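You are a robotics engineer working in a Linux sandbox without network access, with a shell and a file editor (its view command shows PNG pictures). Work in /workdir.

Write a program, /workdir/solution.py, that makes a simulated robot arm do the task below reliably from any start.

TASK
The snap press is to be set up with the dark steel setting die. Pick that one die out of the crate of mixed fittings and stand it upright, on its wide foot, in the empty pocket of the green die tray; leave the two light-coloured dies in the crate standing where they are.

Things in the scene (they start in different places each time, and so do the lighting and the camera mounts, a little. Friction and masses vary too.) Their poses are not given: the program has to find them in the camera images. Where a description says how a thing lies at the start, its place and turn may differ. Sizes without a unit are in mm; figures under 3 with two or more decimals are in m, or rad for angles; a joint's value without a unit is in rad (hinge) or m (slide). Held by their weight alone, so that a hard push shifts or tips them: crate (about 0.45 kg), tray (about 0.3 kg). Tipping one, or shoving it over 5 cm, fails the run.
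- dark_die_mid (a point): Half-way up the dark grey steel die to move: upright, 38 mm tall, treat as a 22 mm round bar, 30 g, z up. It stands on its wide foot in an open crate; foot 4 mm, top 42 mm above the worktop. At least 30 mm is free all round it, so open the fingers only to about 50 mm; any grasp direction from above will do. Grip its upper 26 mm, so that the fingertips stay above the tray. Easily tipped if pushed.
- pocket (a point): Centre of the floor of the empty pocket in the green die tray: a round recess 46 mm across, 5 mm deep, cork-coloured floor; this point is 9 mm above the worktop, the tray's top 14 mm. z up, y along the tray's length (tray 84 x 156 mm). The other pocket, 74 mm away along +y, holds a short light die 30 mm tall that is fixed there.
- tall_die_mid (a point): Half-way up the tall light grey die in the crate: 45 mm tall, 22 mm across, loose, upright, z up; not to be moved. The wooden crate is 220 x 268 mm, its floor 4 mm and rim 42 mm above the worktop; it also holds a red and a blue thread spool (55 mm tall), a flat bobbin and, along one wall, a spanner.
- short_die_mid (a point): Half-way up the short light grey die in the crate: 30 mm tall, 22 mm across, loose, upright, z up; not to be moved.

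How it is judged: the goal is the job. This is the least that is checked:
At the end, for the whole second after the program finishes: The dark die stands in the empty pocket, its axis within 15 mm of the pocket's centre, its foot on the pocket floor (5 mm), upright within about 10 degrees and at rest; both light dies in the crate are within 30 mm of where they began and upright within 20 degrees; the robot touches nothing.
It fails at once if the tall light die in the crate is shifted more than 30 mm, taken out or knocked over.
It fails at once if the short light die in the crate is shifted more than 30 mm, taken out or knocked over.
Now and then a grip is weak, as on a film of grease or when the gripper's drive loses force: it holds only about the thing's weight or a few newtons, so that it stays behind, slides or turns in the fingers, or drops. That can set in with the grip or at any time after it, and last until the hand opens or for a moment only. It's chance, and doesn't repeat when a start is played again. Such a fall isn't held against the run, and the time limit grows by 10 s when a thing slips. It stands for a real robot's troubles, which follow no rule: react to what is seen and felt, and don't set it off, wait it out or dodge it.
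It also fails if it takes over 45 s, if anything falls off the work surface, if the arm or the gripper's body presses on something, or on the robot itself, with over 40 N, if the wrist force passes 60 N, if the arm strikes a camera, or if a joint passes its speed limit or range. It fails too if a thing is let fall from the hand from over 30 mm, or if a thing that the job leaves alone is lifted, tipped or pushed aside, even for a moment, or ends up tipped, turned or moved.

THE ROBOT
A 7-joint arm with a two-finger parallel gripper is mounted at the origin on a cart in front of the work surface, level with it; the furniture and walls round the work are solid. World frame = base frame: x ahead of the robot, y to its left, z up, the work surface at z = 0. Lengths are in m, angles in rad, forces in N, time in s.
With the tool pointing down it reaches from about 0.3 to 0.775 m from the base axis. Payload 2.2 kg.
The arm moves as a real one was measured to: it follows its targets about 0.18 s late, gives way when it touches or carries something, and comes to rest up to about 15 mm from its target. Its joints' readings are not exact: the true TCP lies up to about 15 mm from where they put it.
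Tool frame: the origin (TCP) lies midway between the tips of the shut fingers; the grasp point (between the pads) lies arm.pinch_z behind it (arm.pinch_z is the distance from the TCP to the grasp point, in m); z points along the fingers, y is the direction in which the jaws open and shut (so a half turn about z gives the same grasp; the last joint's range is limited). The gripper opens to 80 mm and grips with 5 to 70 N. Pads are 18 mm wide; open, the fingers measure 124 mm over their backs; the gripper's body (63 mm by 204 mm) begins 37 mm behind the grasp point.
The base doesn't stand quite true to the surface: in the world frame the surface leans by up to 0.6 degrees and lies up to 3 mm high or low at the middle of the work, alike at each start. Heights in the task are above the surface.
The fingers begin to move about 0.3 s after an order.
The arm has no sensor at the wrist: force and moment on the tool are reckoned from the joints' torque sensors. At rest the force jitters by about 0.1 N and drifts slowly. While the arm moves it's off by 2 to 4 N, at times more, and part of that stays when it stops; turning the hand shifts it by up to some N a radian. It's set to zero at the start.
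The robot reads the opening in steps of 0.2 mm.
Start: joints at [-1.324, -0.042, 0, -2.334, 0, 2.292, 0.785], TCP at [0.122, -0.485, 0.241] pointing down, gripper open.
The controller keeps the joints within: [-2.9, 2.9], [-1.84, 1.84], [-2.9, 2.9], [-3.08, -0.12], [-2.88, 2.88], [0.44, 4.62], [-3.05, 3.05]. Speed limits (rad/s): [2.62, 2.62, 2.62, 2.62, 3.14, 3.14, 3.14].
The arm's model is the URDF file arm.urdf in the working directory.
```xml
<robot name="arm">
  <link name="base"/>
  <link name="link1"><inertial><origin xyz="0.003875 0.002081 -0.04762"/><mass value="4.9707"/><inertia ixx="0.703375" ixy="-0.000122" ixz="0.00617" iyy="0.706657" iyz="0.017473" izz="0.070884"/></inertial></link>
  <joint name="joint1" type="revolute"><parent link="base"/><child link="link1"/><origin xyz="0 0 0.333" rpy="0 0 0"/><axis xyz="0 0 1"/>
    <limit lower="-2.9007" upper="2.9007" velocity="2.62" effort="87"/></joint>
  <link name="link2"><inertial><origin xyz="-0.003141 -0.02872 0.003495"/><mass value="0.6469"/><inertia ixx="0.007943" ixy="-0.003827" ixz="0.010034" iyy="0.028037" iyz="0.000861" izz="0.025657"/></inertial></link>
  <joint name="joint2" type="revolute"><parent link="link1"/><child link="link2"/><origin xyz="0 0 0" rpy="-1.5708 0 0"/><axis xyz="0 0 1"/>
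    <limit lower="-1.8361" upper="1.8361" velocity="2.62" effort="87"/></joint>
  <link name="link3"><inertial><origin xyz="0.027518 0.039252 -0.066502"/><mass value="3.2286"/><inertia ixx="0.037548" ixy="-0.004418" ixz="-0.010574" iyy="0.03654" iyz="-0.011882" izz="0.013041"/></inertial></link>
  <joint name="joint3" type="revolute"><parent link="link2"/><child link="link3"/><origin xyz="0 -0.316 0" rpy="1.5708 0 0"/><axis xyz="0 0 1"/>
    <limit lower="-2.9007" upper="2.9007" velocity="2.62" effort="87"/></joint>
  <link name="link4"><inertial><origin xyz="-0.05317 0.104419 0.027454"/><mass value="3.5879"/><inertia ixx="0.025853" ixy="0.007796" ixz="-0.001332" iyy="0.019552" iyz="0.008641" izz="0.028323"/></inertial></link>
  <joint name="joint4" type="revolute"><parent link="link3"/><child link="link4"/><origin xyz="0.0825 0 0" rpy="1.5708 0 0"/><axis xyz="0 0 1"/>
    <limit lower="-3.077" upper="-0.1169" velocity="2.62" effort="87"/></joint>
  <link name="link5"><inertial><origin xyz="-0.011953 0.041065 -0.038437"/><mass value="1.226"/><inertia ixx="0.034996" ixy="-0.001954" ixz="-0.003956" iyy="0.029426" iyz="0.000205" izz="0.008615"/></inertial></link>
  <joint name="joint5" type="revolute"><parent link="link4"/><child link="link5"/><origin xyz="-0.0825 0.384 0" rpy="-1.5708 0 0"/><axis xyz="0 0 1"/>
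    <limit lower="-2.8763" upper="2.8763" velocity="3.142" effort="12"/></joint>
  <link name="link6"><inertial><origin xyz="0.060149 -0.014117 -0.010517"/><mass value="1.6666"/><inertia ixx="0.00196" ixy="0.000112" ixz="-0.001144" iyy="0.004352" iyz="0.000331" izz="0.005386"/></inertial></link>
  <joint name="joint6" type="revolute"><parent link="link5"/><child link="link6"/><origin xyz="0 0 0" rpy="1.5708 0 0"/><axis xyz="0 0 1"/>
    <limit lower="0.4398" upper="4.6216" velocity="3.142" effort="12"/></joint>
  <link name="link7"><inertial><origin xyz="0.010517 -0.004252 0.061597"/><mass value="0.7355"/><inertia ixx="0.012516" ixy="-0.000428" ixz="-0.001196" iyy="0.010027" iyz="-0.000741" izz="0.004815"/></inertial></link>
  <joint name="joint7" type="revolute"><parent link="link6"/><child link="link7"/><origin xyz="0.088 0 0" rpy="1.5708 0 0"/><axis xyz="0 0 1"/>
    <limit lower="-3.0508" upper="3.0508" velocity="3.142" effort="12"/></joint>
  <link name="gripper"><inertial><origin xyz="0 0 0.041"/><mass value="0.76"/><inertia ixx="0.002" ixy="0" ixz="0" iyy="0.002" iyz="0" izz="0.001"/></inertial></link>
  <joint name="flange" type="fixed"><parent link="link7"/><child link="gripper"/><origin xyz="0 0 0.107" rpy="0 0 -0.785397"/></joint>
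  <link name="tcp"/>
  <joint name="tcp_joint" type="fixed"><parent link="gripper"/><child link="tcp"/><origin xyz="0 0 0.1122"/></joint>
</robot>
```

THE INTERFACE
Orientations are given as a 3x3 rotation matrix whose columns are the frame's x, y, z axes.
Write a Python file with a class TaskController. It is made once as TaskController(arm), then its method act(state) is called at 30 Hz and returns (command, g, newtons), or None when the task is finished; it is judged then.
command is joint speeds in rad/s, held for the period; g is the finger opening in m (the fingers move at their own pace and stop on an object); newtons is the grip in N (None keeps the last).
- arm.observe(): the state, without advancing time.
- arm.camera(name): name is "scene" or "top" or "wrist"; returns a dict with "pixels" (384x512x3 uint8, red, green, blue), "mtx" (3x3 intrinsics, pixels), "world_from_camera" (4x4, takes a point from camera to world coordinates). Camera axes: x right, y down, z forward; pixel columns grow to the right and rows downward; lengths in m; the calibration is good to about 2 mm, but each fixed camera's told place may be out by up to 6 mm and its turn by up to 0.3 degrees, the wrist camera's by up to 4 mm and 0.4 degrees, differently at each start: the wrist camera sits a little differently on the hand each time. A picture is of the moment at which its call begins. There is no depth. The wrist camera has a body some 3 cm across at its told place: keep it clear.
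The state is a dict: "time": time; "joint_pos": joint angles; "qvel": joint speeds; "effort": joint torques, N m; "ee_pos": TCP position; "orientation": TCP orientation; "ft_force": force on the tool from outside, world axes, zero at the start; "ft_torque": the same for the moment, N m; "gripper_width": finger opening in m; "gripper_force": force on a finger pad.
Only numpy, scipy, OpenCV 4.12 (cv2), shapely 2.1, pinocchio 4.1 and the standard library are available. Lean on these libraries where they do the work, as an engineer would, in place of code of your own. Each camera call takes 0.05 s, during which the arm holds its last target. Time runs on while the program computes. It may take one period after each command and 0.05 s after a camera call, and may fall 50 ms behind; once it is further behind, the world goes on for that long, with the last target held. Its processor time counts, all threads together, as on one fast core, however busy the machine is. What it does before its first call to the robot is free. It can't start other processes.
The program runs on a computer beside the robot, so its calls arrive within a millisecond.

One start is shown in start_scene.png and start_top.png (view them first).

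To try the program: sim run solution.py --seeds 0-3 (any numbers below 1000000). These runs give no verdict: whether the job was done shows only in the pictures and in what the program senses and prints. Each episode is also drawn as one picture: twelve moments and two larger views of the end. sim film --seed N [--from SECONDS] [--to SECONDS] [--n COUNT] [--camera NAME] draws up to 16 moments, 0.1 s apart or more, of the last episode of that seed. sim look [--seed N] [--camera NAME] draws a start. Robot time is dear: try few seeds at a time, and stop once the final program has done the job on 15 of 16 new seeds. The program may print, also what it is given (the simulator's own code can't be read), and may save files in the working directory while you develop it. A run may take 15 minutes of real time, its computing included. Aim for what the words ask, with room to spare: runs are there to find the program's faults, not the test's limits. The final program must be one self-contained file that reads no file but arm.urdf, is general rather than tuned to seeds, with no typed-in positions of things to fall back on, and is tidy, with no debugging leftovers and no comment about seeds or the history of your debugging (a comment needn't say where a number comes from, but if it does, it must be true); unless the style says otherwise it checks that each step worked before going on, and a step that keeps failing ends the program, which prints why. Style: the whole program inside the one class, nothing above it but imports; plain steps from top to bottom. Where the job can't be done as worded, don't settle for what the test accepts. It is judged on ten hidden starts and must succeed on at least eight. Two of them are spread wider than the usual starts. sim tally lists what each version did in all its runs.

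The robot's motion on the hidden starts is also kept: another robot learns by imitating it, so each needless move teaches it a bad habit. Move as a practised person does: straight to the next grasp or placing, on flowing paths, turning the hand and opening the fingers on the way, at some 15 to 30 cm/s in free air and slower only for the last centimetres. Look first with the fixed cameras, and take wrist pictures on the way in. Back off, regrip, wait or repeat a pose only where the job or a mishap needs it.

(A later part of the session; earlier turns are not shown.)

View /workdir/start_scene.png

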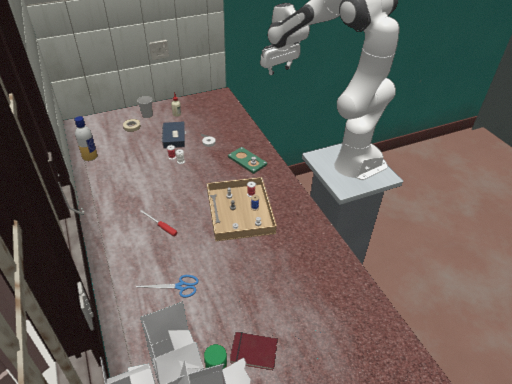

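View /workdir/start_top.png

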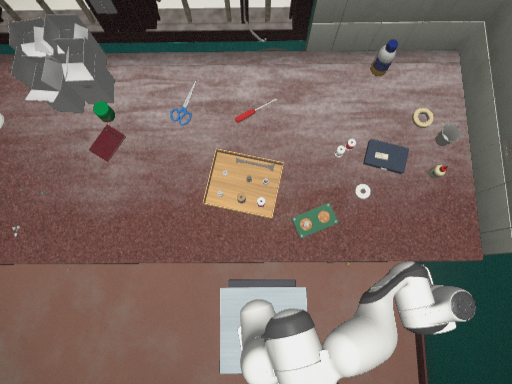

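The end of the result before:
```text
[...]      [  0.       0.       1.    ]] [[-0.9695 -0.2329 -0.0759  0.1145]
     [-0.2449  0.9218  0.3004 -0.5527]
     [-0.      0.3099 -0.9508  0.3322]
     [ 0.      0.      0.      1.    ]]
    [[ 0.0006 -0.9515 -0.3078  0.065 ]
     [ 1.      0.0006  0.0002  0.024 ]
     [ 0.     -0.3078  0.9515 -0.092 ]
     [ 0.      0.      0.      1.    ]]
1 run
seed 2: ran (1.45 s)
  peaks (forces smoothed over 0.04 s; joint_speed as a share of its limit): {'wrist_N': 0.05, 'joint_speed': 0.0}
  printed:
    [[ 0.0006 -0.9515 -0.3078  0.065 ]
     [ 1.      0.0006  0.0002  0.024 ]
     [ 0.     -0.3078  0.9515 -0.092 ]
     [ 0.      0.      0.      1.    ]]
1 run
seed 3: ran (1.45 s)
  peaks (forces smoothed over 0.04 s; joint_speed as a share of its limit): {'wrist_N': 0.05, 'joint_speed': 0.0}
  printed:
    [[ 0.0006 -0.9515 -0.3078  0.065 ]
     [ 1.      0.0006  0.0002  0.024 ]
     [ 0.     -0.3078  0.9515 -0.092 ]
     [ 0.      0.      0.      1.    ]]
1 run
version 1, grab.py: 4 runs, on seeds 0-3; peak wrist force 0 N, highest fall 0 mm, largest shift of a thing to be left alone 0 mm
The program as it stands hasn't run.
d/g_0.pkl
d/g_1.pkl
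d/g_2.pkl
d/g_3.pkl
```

```bash
cd /workdir; cat > /tmp/crops.py <<'E'
import cv2,numpy as np
for c in ['top','scene']:
  out=[]
  for s in range(24):
    im=cv2.imread(f'd/{c}_{s}.png'); h=cv2.cvtColor(im,cv2.COLOR_BGR2HSV)
    m=cv2.inRange(h,(13,70,120),(30,255,255)); n,l,st,ce=cv2.connectedComponentsWithStats(m); k=1+st[1:,4].argmax()
    x,y=ce[k].astype(int); out.append(cv2.resize(im[y-42:y+42,x-48:x+48],None,fx=3.5,fy=3.5,interpolation=cv2.INTER_CUBIC))
  cv2.imwrite(f'/tmp/{c}.png',np.vstack([np.hstack(out[i:i+6]) for i in range(0,24,6)]))
E
python /tmp/crops.py
```

View /tmp/top.png

View /tmp/scene.png

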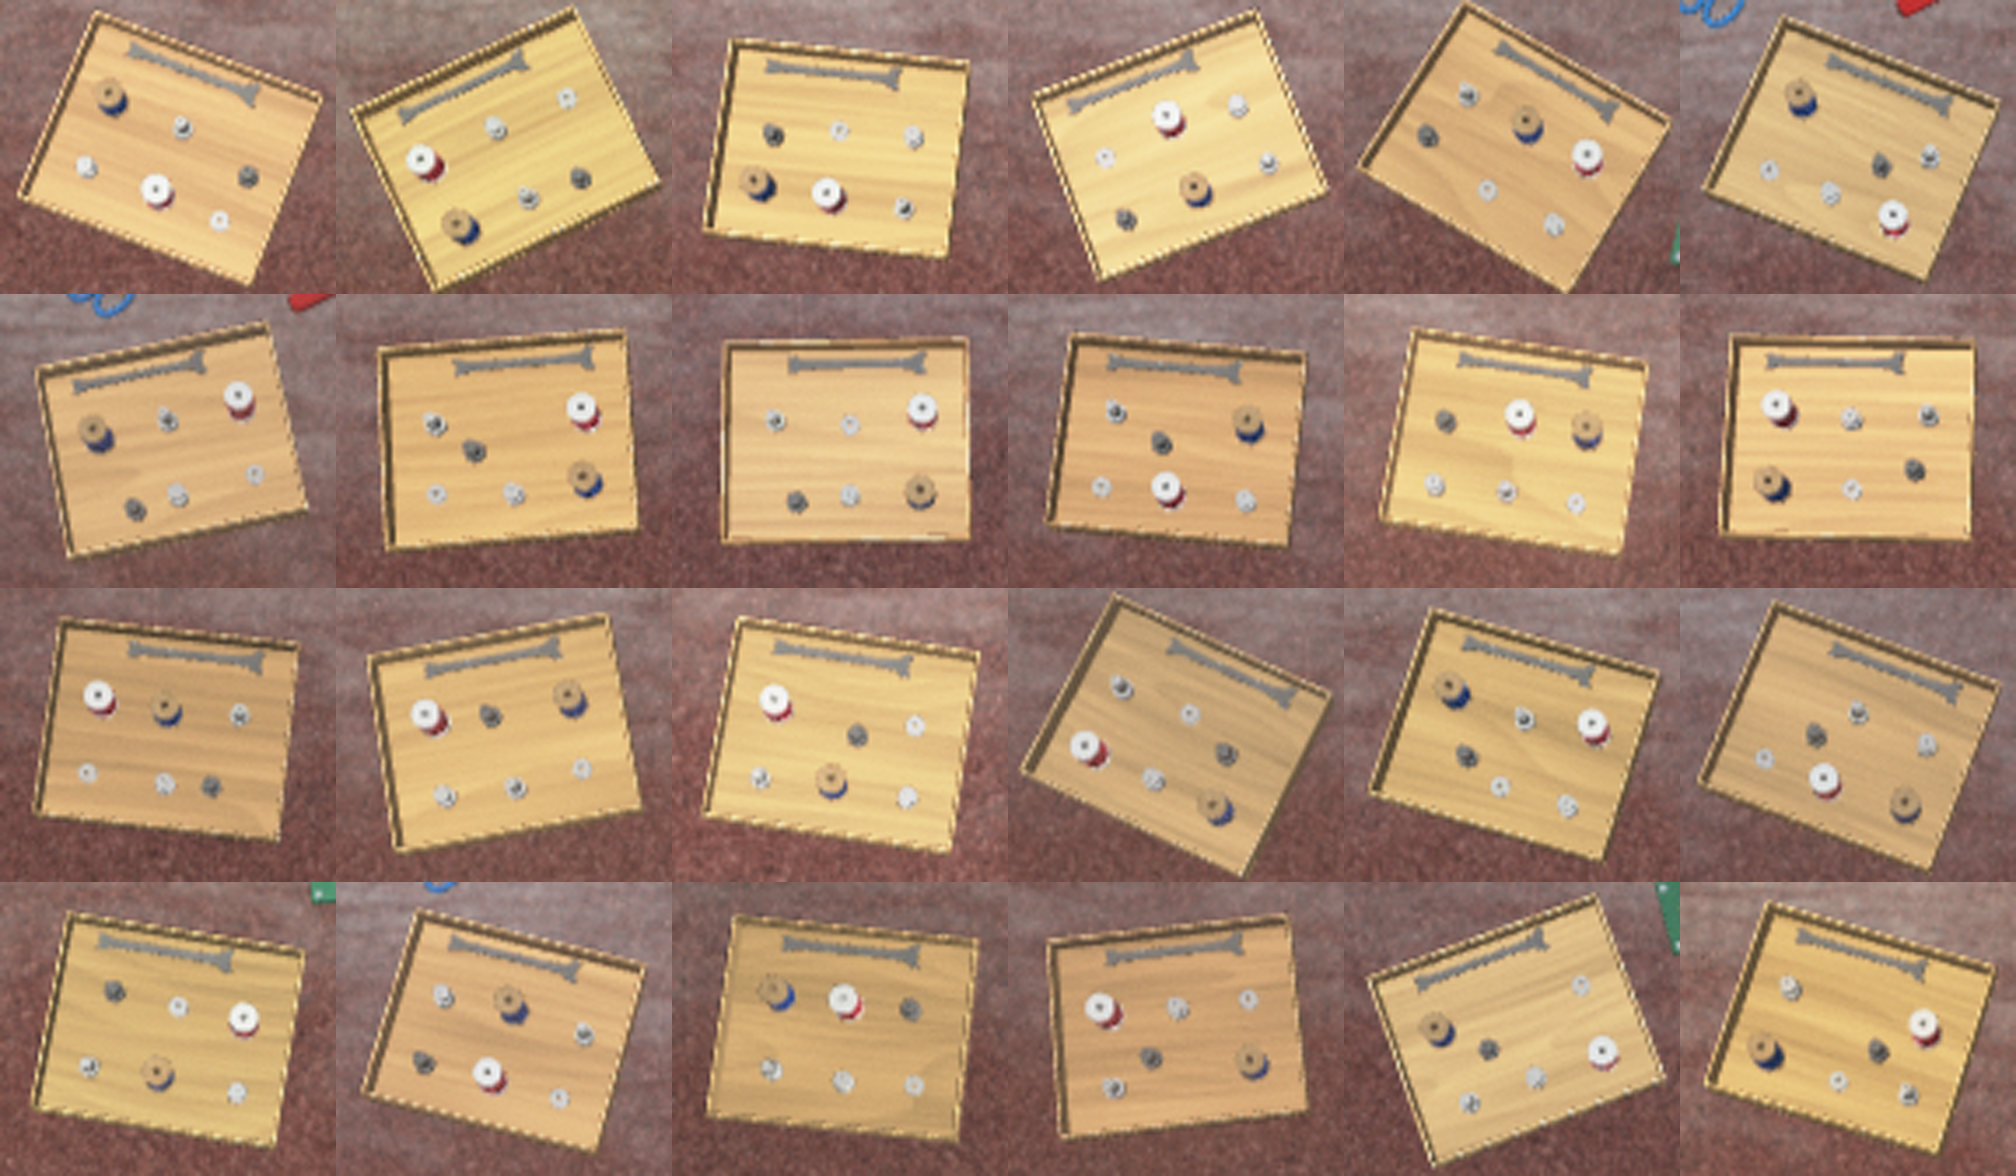

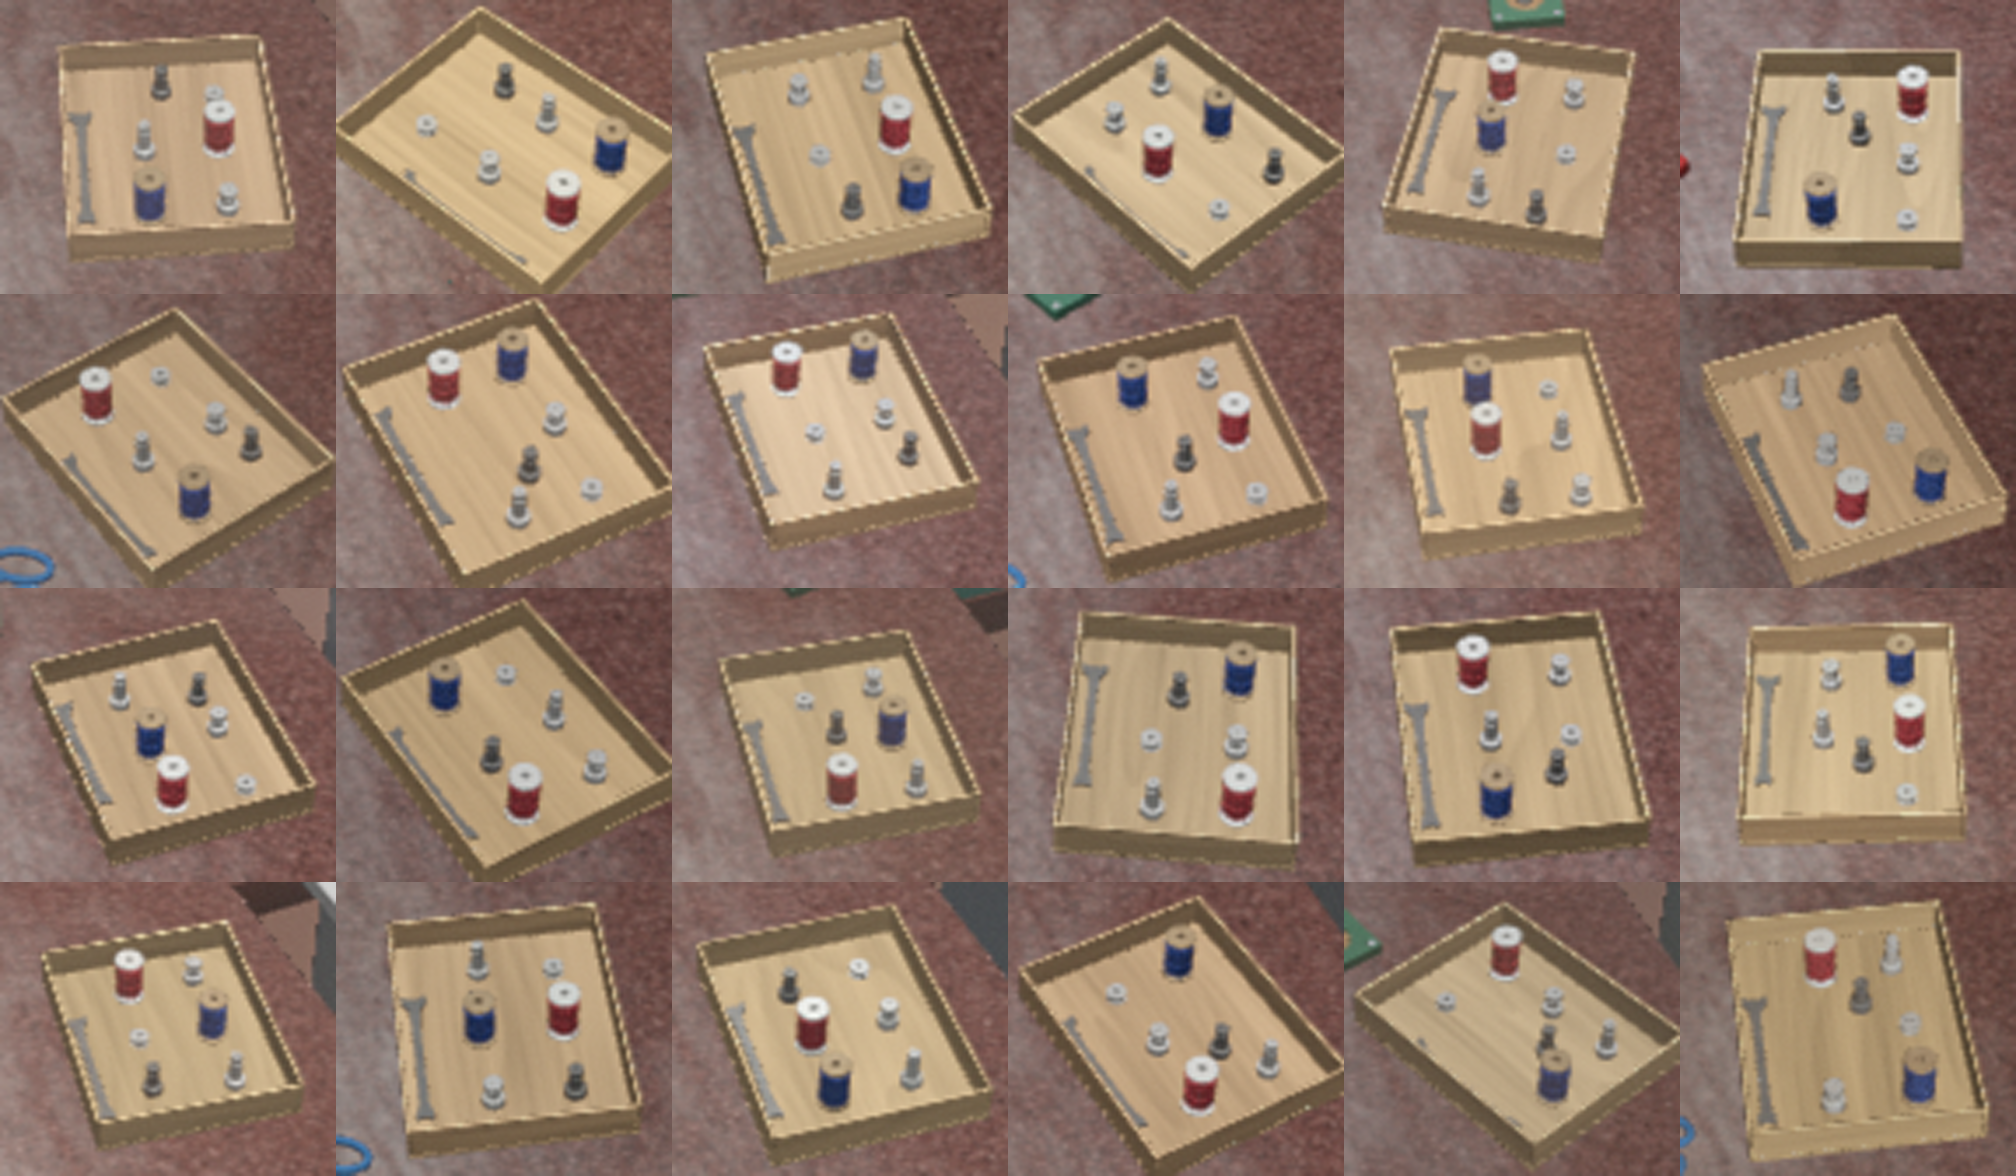

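```bash
cd /workdir; cat > probe.py <<'E'
import numpy as np, pickle, cv2, pinocchio as pin
class TaskController:
    def __init__(s, arm):
        s.arm=arm; s.m=pin.buildModelFromUrdf('arm.urdf'); s.d=s.m.createData(); s.f=s.m.getFrameId('tcp'); s.gen=s.run(); s.log=[]; s.pics=[]; s.g=0.05
    def act(s, st):
        s.st=st
        r=next(s.gen,None)
        if r is None: pickle.dump((s.log,s.pics),open('/workdir/d/probe.pkl','wb'))
        else: s.log.append((st,s.q.copy()))
        return r
    def fk(s,q):
        pin.framesForwardKinematics(s.m,s.d,q); M=s.d.oMf[s.f]; return M.translation.copy(),M.rotation.copy()
    def ik(s,p,R):
        q=s.q.copy()
        for _ in range(3):
            a,B=s.fk(q); J=pin.computeFrameJacobian(s.m,s.d,q,s.f,pin.LOCAL_WORLD_ALIGNED)
            q+=J.T@np.linalg.solve(J@J.T+1e-5*np.eye(6),np.r_[p-a,pin.log3(R@B.T)])
        return q
    def move(s,p,R,T,wait=0.7):
        a,B=s.fk(s.q); w=pin.log3(R@B.T); n=int(T*30)
        for i in range(1,n+1+int(wait*30)):
            u=min(i/n,1); u=u**3*(10-15*u+6*u*u)
            q=s.ik(a+u*(p-a),pin.exp3(u*w)@B); v=(q-s.q)*30; s.q=q
            yield v,s.g,20
    def snap(s,n='wrist'):
        st=s.arm.observe(); s.pics.append((n,st,s.arm.camera(n)))
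    def back(s,c,uv,z):
        T=c['world_from_camera']; r=T[:3,:3]@np.linalg.solve(c['mtx'],[uv[0],uv[1],1]); return T[:3,3]+r*(z-T[2,3])/r[2]
    def run(s):
        s.q=s.st['joint_pos'].copy(); s.snap('top'); c=s.pics[0][2]
        h=cv2.cvtColor(c['pixels'],cv2.COLOR_RGB2HSV)
        m=cv2.inRange(h,(13,70,120),(30,255,255)); n,l,st,ce=cv2.connectedComponentsWithStats(m); k=1+st[1:,4].argmax()
        hull=np.zeros_like(m); cv2.fillConvexPoly(hull,cv2.convexHull(cv2.findNonZero((l==k).astype('u1'))),1); hull=cv2.erode(hull,np.ones((9,9)))
        dk=cv2.blur(((h[...,1]<70)&(h[...,2]<115)).astype('f4'),(5,5))*hull; y,x=np.unravel_index(dk.argmax(),dk.shape)
        die=s.back(c,(x,y),0.02)
        g=cv2.inRange(h,(55,70,60),(85,255,255)); g[:120]=0; g[250:]=0; n,l,st,ce=cv2.connectedComponentsWithStats(g); k=1+st[1:,4].argmax()
        pk=s.back(c,ce[k],0.014)+[0,-0.035,0]; print(die,pk)
        R=np.diag([1.,-1,-1])
        yield from s.move(np.r_[pk[:2],0.18],R,2.2); s.snap()
        yield from s.move(np.r_[die[:2],0.16],R,1.5); s.snap()
        for z in (0.11,0.075):
            yield from s.move(np.r_[die[:2],z],R,0.6); s.snap()
        s.snap('top'); s.snap('scene')
        yield from s.move(np.r_[die[:2],0.10],R,0.6,0)
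        yield from s.move(np.r_[pk[:2],0.10],R,1.5); s.snap()
        s.g=0.022
        yield from s.move(np.r_[pk[:2],0.06],R,0.6); s.snap()
        s.g=0.0
        yield from s.move(np.r_[pk[:2],0.06],R,0.3); s.snap(); s.snap('scene')
E
sim run probe.py --seeds 0; python -c "
import pickle,cv2,numpy as np
np.set_printoptions(precision=4,suppress=True)
l,p=pickle.load(open('d/probe.pkl','rb'))
ims=[c['pixels'][...,::-1] for n,s,c in p[1:]]+[p[0][2]['pixels']*0]*2
cv2.imwrite('/tmp/z.png',np.vstack([np.hstack(ims[i:i+4]) for i in (0,4,8)]))
for n,s,c in p: print(n,s['time'],s['ee_pos'],s['orientation'][:,2],s['gripper_width'],s['ft_force'])
"
```

View /tmp/z.png

```text
seed 0: ran (14.65 s)
  peaks (forces smoothed over 0.04 s; joint_speed as a share of its limit): {'wrist_N': 1.43, 'joint_speed': 0.32}
  printed:
    [0.4762345  0.09421365 0.02      ] [ 0.42881534 -0.23130714  0.014     ]
seed 0 drawn, picture: /workdir/pics/film_5_0.png
1 run
top 0.0 [ 0.1218 -0.4837  0.2404] [-0.0005  0.0021 -1.    ] 0.080541 [0. 0. 0.]
wrist 2.95 [ 0.4221 -0.2265  0.1803] [-0.0043  0.0053 -1.    ] 0.049926 [-5.6274 -1.9451 -1.0744]
wrist 5.2 [0.4684 0.0941 0.1608] [-0.0065 -0.0009 -1.    ] 0.049926 [-6.0187 -2.6016 -0.4233]
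wrist 6.55 [0.4701 0.0936 0.1093] [-0.0117  0.0066 -0.9999] 0.049926 [-4.7911 -1.6605 -0.8093]
wrist 7.9 [0.4698 0.093  0.0762] [-0.0119  0.0038 -0.9999] 0.049926 [-4.     -1.7187 -0.96  ]
top 7.95 [0.4698 0.093  0.0762] [-0.0119  0.0038 -0.9999] 0.049926 [-3.932  -1.7269 -0.9201]
scene 8.0 [0.4698 0.093  0.0762] [-0.0119  0.0038 -0.9999] 0.049926 [-3.9673 -1.7267 -0.87  ]
wrist 10.85 [ 0.424  -0.2286  0.1007] [ 0.0033 -0.0155 -0.9999] 0.049926 [-4.7368 -2.0446 -0.1549]
wrist 12.2 [ 0.4234 -0.2276  0.0607] [-0.004   0.0134 -0.9999] 0.02198 [-4.2101 -2.1861 -0.7995]
wrist 13.25 [ 0.4234 -0.2276  0.0607] [-0.004   0.0134 -0.9999] 0.00047099999999999996 [-4.2581 -2.1761 -0.685 ]
scene 13.3 [ 0.4234 -0.2276  0.0607] [-0.004   0.0134 -0.9999] 0.00047099999999999996 [-4.2677 -2.2632 -0.8859]
```

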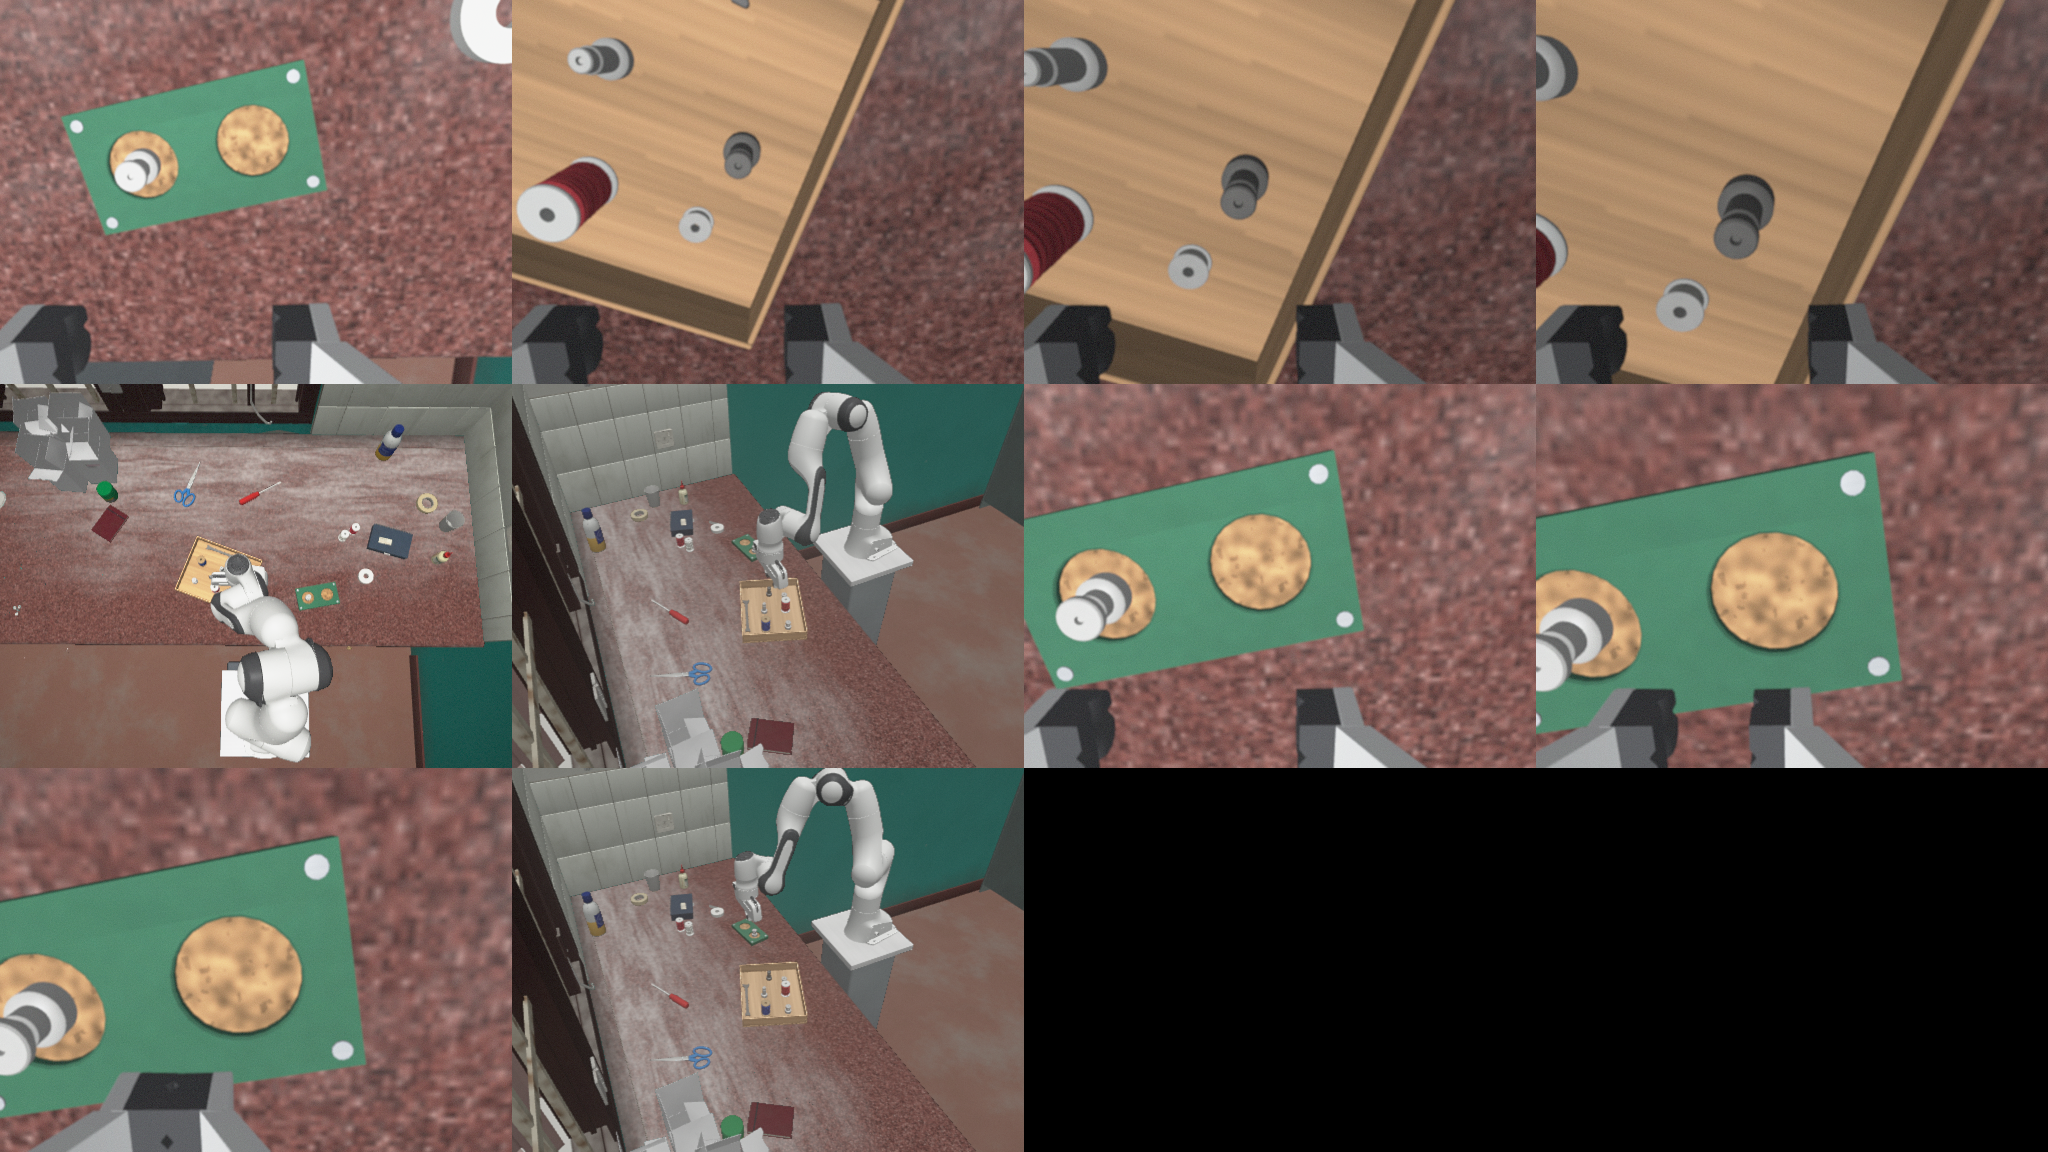

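```bash
cd /workdir; cp d/probe.pkl d/probe0.pkl; cat > /tmp/a.py <<'E'
import pickle,cv2,numpy as np,pinocchio as pin
np.set_printoptions(precision=4,suppress=True,linewidth=170)
l,p=pickle.load(open('d/probe0.pkl','rb'))
z=lambda im,k:cv2.resize(im[...,::-1],None,fx=k,fy=k,interpolation=cv2.INTER_CUBIC)
a=z(p[4][2]['pixels'][165:265,160:260],7); b=z(p[4][2]['pixels'][284:384,0:400],4)
c=z(p[3][2]['pixels'][135:235,170:270],7)
a=np.hstack([a,c,np.zeros((700,200,3),'u1')])
g=lambda x:(255*(x/255.)**.6).astype('u1')
cv2.imwrite('/tmp/z.png',g(np.vstack([a,b,z(p[8][2]['pixels'][284:384,0:400],4)])))
m=pin.buildModelFromUrdf('arm.urdf');d=m.createData();f=m.getFrameId('tcp')
for st,q in l[::5]:
    pin.framesForwardKinematics(m,d,q)
    print(f"{st['time']:.2f}",d.oMf[f].translation,(st['ee_pos']-d.oMf[f].translation)*1e3,((st['joint_pos']-q)*1e3).round(1),st['ft_force'].round(1),round(st['gripper_width'],3))
E
python /tmp/a.py
```

View /tmp/z.png

```text
0.00 [ 0.1219 -0.4836  0.2404] [-0.0139 -0.0095  0.0021] [-0.  0. -0.  0. -0. -0.  0.] [0. 0. 0.] 0.081
0.22 [ 0.1239 -0.482   0.24  ] [-2.0047 -1.6443  0.3883] [-2.4  2.5 -2.3  4.1 -0.1 -1.7  4. ] [-0.  0.  0.] 0.081
0.38 [ 0.1327 -0.4747  0.2382] [-10.6726  -8.5859   1.8206] [-13.3  13.  -11.9  21.1  -0.9  -8.9  21.8] [-0.4 -0.5  0.2] 0.079
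0.55 [ 0.1512 -0.4595  0.2346] [-23.1299 -19.6506   2.8899] [-30.4  32.8 -26.1  49.2  -3.5 -23.3  54.1] [-1.5 -0.6 -0.3] 0.065
0.72 [ 0.1795 -0.4362  0.229 ] [-34.4253 -32.1219   2.765 ] [-48.2  55.7 -41.4  78.   -9.4 -39.7  82.9] [-1.4  0.3 -1.3] 0.051
0.88 [ 0.2161 -0.4062  0.2218] [-43.3621 -42.8546   3.4143] [-65.5  63.3 -55.6  88.7 -19.3 -47.  106.5] [-2.4 -0.9 -0.1] 0.05
1.05 [ 0.2579 -0.3718  0.2136] [-48.9829 -48.9045   5.1649] [-78.2  49.7 -66.4  77.1 -29.8 -49.9 123.1] [-2.2 -0.3 -0.9] 0.05
1.22 [ 0.3014 -0.3361  0.2051] [-50.1686 -49.4262   6.5809] [-81.3  21.8 -71.6  48.9 -28.3 -48.2 127.3] [-1.7 -0.3 -0.7] 0.05
1.38 [ 0.3424 -0.3023  0.197 ] [-48.0827 -44.9844   7.4783] [-73.3 -11.2 -69.9  13.7 -17.8 -42.5 120.9] [-2.7  0.9 -1.7] 0.05
1.55 [ 0.3775 -0.2735  0.1901] [-44.1728 -36.0049  10.5855] [-57.5 -49.5 -60.2 -21.5  -2.9 -37.  106.7] [-3.9 -0.3 -0.8] 0.05
1.72 [ 0.4039 -0.2517  0.1849] [-38.2055 -23.4397  10.1588] [-38.6 -72.  -44.4 -50.2  16.2 -22.4  84.7] [-3.8 -0.5 -1. ] 0.05
1.88 [ 0.4204 -0.2382  0.1817] [-29.6753 -10.2639   6.6626] [-21.1 -70.5 -26.5 -60.3  32.   -8.5  58.7] [-4.5 -0.9 -1.3] 0.05
2.05 [ 0.4276 -0.2323  0.1802] [-18.6976  -0.9578   3.8716] [ -7.6 -51.8 -11.5 -47.6  29.2  -4.1  38.8] [-4.2 -1.4 -1.1] 0.05
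2.22 [ 0.4288 -0.2313  0.18  ] [-10.0876   4.3634   1.4678] [  0.6 -31.7  -2.  -31.4  20.7  -3.3  25.3] [-5.8 -1.3 -1.1] 0.05
2.38 [ 0.4288 -0.2313  0.18  ] [-7.1932  5.0469  0.3432] [  1.8 -22.4   0.3 -23.9  17.4  -3.3  17.6] [-6.1 -1.9 -1.2] 0.05
2.55 [ 0.4288 -0.2313  0.18  ] [-6.7644  4.8751  0.304 ] [  1.8 -21.1   0.3 -22.5  17.2  -3.3  14.9] [-5.7 -1.9 -1.1] 0.05
2.72 [ 0.4288 -0.2313  0.18  ] [-6.7168  4.8498  0.3499] [  1.8 -21.1   0.3 -22.4  17.1  -3.3  14.3] [-5.7 -1.8 -1. ] 0.05
2.88 [ 0.4288 -0.2313  0.18  ] [-6.7201  4.8418  0.3517] [  1.8 -21.1   0.3 -22.4  17.   -3.3  14.2] [-5.7 -2.  -1.1] 0.05
3.10 [ 0.4291 -0.2293  0.1799] [-7.0074  2.8526  0.4741] [ -0.2 -19.5  -1.6 -20.   16.2  -4.2  10.9] [-5.5 -1.9 -1.1] 0.05
3.27 [ 0.4316 -0.2125  0.1788] [ -9.2595 -13.6334   1.5131] [-17.1  -6.6 -17.3  -1.    9.1 -11.3 -17.3] [-5.6 -2.3 -0.6] 0.05
3.43 [ 0.4373 -0.1733  0.1764] [-11.0249 -45.101    3.8853] [-49.9  17.8 -47.5  35.6  -6.5 -25.7 -85.7] [-6.4 -3.5 -0.9] 0.05
3.60 [ 0.4457 -0.1153  0.1729] [-10.0103 -74.5402   4.061 ] [ -80.8   38.4  -79.8   60.5  -23.5  -38.2 -152.5] [-5.7 -4.6 -1.2] 0.05
3.77 [ 0.4555 -0.0483  0.1688] [ -6.7149 -86.2351   1.1779] [ -92.    35.3  -98.    47.5  -16.9  -33.5 -193.6] [-4.9 -4.2 -0.1] 0.05
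3.93 [0.4647 0.0148 0.1649] [ -5.1192 -79.2703   0.3868] [ -82.1    2.5  -91.4    9.9   18.2  -23.4 -209.1] [-5.9 -1.6 -0.7] 0.05
4.10 [0.4716 0.0624 0.162 ] [ -7.1965 -58.478    3.2373] [ -61.6  -42.5  -60.3  -27.7   67.6  -14.8 -192.8] [-4.7 -2.  -0.6] 0.05
4.27 [0.4753 0.088  0.1604] [-12.2986 -33.224    4.8839] [ -34.4  -69.7  -24.8  -51.2   71.7   -5.1 -131.2] [-5.  -1.6 -1.1] 0.05
4.43 [0.4762 0.0942 0.16  ] [-12.4449 -10.164    4.2234] [ -5.7 -58.   -3.8 -42.9  45.   -3.1 -59.6] [-5.1 -0.5 -0.6] 0.05
4.60 [0.4762 0.0942 0.16  ] [-9.6429 -1.63    2.4162] [  3.9 -37.6   0.7 -28.7  30.2  -3.1 -32. ] [-5.2 -2.5  0. ] 0.05
4.77 [0.4762 0.0942 0.16  ] [-8.2374 -0.3525  0.9624] [  3.8 -27.    0.6 -22.5  29.   -3.1 -30.7] [-5.6 -2.6 -0.3] 0.05
4.93 [0.4762 0.0942 0.16  ] [-7.9312 -0.0927  0.7405] [  3.8 -25.    0.6 -21.2  29.   -3.1 -30.7] [-5.7 -2.3 -0.4] 0.05
5.10 [0.4762 0.0942 0.16  ] [-7.8567 -0.0791  0.8006] [  3.8 -25.    0.6 -21.1  29.   -3.1 -30.7] [-5.8 -2.5 -0.4] 0.05
5.32 [0.4762 0.0942 0.1582] [-7.8501 -0.0762  2.5812] [  2.9 -30.2   2.2 -20.5  35.3  -7.4 -35.2] [-5.9 -2.6 -0.4] 0.05
5.48 [0.4762 0.0942 0.1402] [-7.8286 -0.2489 20.2243] [-10.1 -82.4  23.1 -16.9  96.3 -48.5 -78.5] [-5.8 -2.7 -0.1] 0.05
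5.65 [0.4762 0.0942 0.1167] [-5.9843 -1.5647 36.1278] [ -36.1 -125.6   57.9  -17.7  131.6  -76.8 -102.8] [-5.8 -2.1  0.7] 0.05
5.82 [0.4762 0.0942 0.11  ] [-4.6976 -3.1619 21.8655] [-29.2 -79.5  40.7 -19.1  70.3 -42.5 -60.6] [-5.4 -1.4 -0.5] 0.05
5.98 [0.4762 0.0942 0.11  ] [-6.993  -2.678   2.5109] [-17.6 -22.8  16.6 -19.1  29.   -8.4 -34.7] [-5.2 -1.7 -0.5] 0.05
6.15 [0.4762 0.0942 0.11  ] [-7.7324 -2.3578 -1.8707] [-16.   -9.6  12.1 -18.2  25.3  -2.5 -33.6] [-5.2 -1.4 -0.8] 0.05
6.32 [0.4762 0.0942 0.11  ] [-6.4551 -1.0729 -0.9048] [-13.4  -9.6  12.1 -15.3  25.3  -2.5 -32.4] [-4.9 -1.5 -1. ] 0.05
6.48 [0.4762 0.0942 0.11  ] [-6.1773 -0.6102 -0.6703] [-12.5  -9.6  12.1 -14.6  25.3  -2.5 -31.9] [-4.8 -1.6 -0.8] 0.05
6.70 [0.4762 0.0942 0.1073] [-6.1761 -0.608   2.0079] [-16.7 -17.3  18.  -15.3  35.2  -7.9 -38.9] [-4.8 -1.6 -0.8] 0.05
6.87 [0.4762 0.0942 0.0925] [-6.108  -1.25   16.5413] [-38.9 -59.4  48.9 -20.3  82.3 -36.6 -72.2] [-5.3 -1.  -0.7] 0.05
7.03 [0.4762 0.0942 0.0777] [-5.6996 -2.6243 25.2708] [-46.4 -85.8  61.2 -27.5  90.3 -48.8 -76.1] [-5.  -2.6 -0.5] 0.05
7.20 [0.4762 0.0942 0.075 ] [-7.4757 -2.3989 12.6275] [-24.7 -52.9  31.8 -28.7  46.7 -21.7 -43.7] [-4.6 -0.8 -0.6] 0.05
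7.37 [0.4762 0.0942 0.075 ] [-8.7326 -1.9273  1.7656] [-14.6 -21.   14.4 -23.7  28.   -6.  -32.8] [-5.1 -2.5 -0.7] 0.05
7.53 [0.4762 0.0942 0.075 ] [-7.4439 -1.9889  0.5094] [-13.8 -14.3  12.  -18.8  26.8  -5.4 -32.8] [-4.2 -2.5 -0.3] 0.05
7.70 [0.4762 0.0942 0.075 ] [-6.4893 -1.4107  1.1071] [-12.6 -14.3  12.  -16.8  26.8  -5.4 -32.7] [-4.1 -1.9 -0.8] 0.05
7.87 [0.4762 0.0942 0.075 ] [-6.4485 -1.1748  1.1552] [-12.1 -14.3  12.  -16.7  26.8  -5.4 -32.6] [-4.  -1.8 -0.9] 0.05
8.18 [0.4762 0.0942 0.0784] [-6.4488 -1.1786 -2.2174] [ -5.5  -5.    3.3 -14.7  15.6   0.9 -24.5] [-3.9 -1.8 -0.9] 0.05
8.35 [0.4762 0.0942 0.0901] [ -5.8461  -1.1624 -13.5883] [ 16.6  27.7 -26.3  -7.9 -24.4  23.    4.2] [-4.5 -2.2 -0.5] 0.05
8.52 [0.4762 0.0942 0.0991] [ -2.8493   0.4984 -19.521 ] [ 30.7  50.1 -42.7   0.1 -51.6  40.4  27.1] [-4.7 -2.5 -1. ] 0.05
8.68 [0.4762 0.0939 0.1   ] [ -0.3357   3.2565 -11.9431] [ 22.2  33.8 -25.7   1.  -33.1  33.4  30. ] [-5.5 -2.1 -0.9] 0.05
8.85 [0.4748 0.0846 0.1   ] [ 2.3224 12.7153 -5.9515] [ 36.9  26.1 -17.   11.7 -31.7  18.5  53.3] [-5.1 -1.4 -0.5] 0.05
9.02 [0.4705 0.0545 0.1   ] [ 7.6704 38.1453 -4.9474] [ 84.7  46.8 -12.5  42.1 -49.3   1.6 119.1] [-6.2 -1.2 -0.6] 0.05
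9.18 [0.463  0.0031 0.1   ] [14.4954 66.9578 -5.466 ] [132.1  69.1   1.2  68.1 -64.1 -16.4 190.1] [-4.8 -0.5  0.6] 0.05
9.35 [ 0.4535 -0.0618  0.1   ] [18.5894 84.7315 -5.4115] [147.3  64.2  29.4  60.1 -61.9 -26.4 232.6] [-3.5 -0.5 -1.2] 0.05
9.52 [ 0.4439 -0.128   0.1   ] [19.2181 85.1391 -4.4899] [133.3  33.9  48.9  23.6 -43.1 -19.6 226.7] [-5.2 -1.9 -0.5] 0.05
9.68 [ 0.4359 -0.1829  0.1   ] [14.6411 70.1003 -4.0344] [ 98.5   2.9  48.6 -16.1 -26.1  -2.7 182.4] [-4.3 -2.8 -0.7] 0.05
9.85 [ 0.4308 -0.2175  0.1   ] [ 3.4412 45.8029 -4.0402] [ 55.1 -17.9  32.5 -43.7 -20.   12.8 122.4] [-5.  -2.6 -0.1] 0.05
10.02 [ 0.4289 -0.2304  0.1   ] [-3.6136 19.259  -0.3153] [ 18.9 -26.4  12.8 -41.8 -18.5  18.5  66.6] [-6.6 -2.9 -0.9] 0.05
10.18 [ 0.4288 -0.2313  0.1   ] [-5.4094  3.8739  1.4812] [  1.4 -22.2   1.2 -29.4 -18.4  18.9  35.9] [-4.5 -2.4 -0.3] 0.05
10.35 [ 0.4288 -0.2313  0.1   ] [-4.7604  2.6002  0.95  ] [  0.6 -18.1  -0.1 -25.4 -18.4  18.9  32.7] [-4.5 -2.2 -0.4] 0.05
10.52 [ 0.4288 -0.2313  0.1   ] [-4.8267  2.7114  0.6988] [  0.6 -17.4  -0.1 -25.4 -18.4  18.9  32.7] [-4.6 -1.8 -0.5] 0.05
10.68 [ 0.4288 -0.2313  0.1   ] [-4.8247  2.711   0.7002] [  0.6 -17.4  -0.1 -25.4 -18.4  18.9  32.7] [-4.6 -2.1 -0.4] 0.05
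10.85 [ 0.4288 -0.2313  0.0999] [-4.8264  2.7077  0.764 ] [  0.5 -17.6  -0.  -25.4 -18.2  18.8  32.6] [-4.7 -2.  -0.2] 0.05
11.07 [ 0.4288 -0.2313  0.0916] [-4.8384  2.7217  9.0644] [ -8.7 -40.4  13.3 -27.8   4.9   0.7  16. ] [-4.7 -2.  -0.2] 0.05
11.23 [ 0.4288 -0.2313  0.0719] [-5.7589  3.8669 25.7696] [-33.1 -87.6  47.5 -35.6  57.8 -40.6 -22.2] [-5.3 -2.2 -0.2] 0.049
11.40 [ 0.4288 -0.2313  0.0605] [-7.3171  4.2939 24.6382] [-34.2 -85.9  47.3 -39.1  63.9 -42.8 -43.3] [-5.2 -1.9  0.3] 0.034
11.57 [ 0.4288 -0.2313  0.06  ] [-8.2861  4.2808  7.7866] [-18.9 -38.5  21.1 -31.2  34.4 -11.9 -35. ] [-4.9 -1.6 -1.2] 0.023
11.73 [ 0.4288 -0.2313  0.06  ] [-7.7243  4.169   0.0491] [-15.  -13.6  13.2 -21.9  27.4  -3.4 -33.9] [-4.5 -2.3 -0.4] 0.022
11.90 [ 0.4288 -0.2313  0.06  ] [-6.1312  3.5996  0.4022] [-13.8 -11.8  12.8 -18.   27.2  -3.4 -33.9] [-4.  -2.3 -0.6] 0.022
12.07 [ 0.4288 -0.2313  0.06  ] [-5.4051  3.6603  0.7371] [-12.7 -11.8  12.8 -16.9  27.2  -3.4 -33.7] [-4.1 -2.4 -0.9] 0.022
12.28 [ 0.4288 -0.2313  0.06  ] [-5.3811  3.6901  0.7404] [-12.7 -11.8  12.8 -16.9  27.2  -3.4 -33.7] [-4.3 -2.2 -0.8] 0.022
12.45 [ 0.4288 -0.2313  0.06  ] [-5.3823  3.6889  0.7415] [-12.7 -11.8  12.8 -16.9  27.2  -3.4 -33.7] [-4.3 -2.2 -0.8] 0.022
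12.62 [ 0.4288 -0.2313  0.06  ] [-5.3863  3.6908  0.7364] [-12.7 -11.8  12.8 -16.9  27.2  -3.4 -33.7] [-4.2 -2.2 -0.7] 0.019
12.78 [ 0.4288 -0.2313  0.06  ] [-5.3856  3.6925  0.7372] [-12.7 -11.8  12.8 -16.9  27.2  -3.4 -33.7] [-4.3 -2.1 -0.7] 0.003
12.95 [ 0.4288 -0.2313  0.06  ] [-5.3806  3.6857  0.7415] [-12.7 -11.8  12.8 -16.9  27.2  -3.4 -33.7] [-4.3 -2.1 -0.8] 0.0
13.12 [ 0.4288 -0.2313  0.06  ] [-5.3792  3.6917  0.7413] [-12.7 -11.8  12.8 -16.9  27.2  -3.4 -33.7] [-4.2 -2.2 -0.7] 0.0
```

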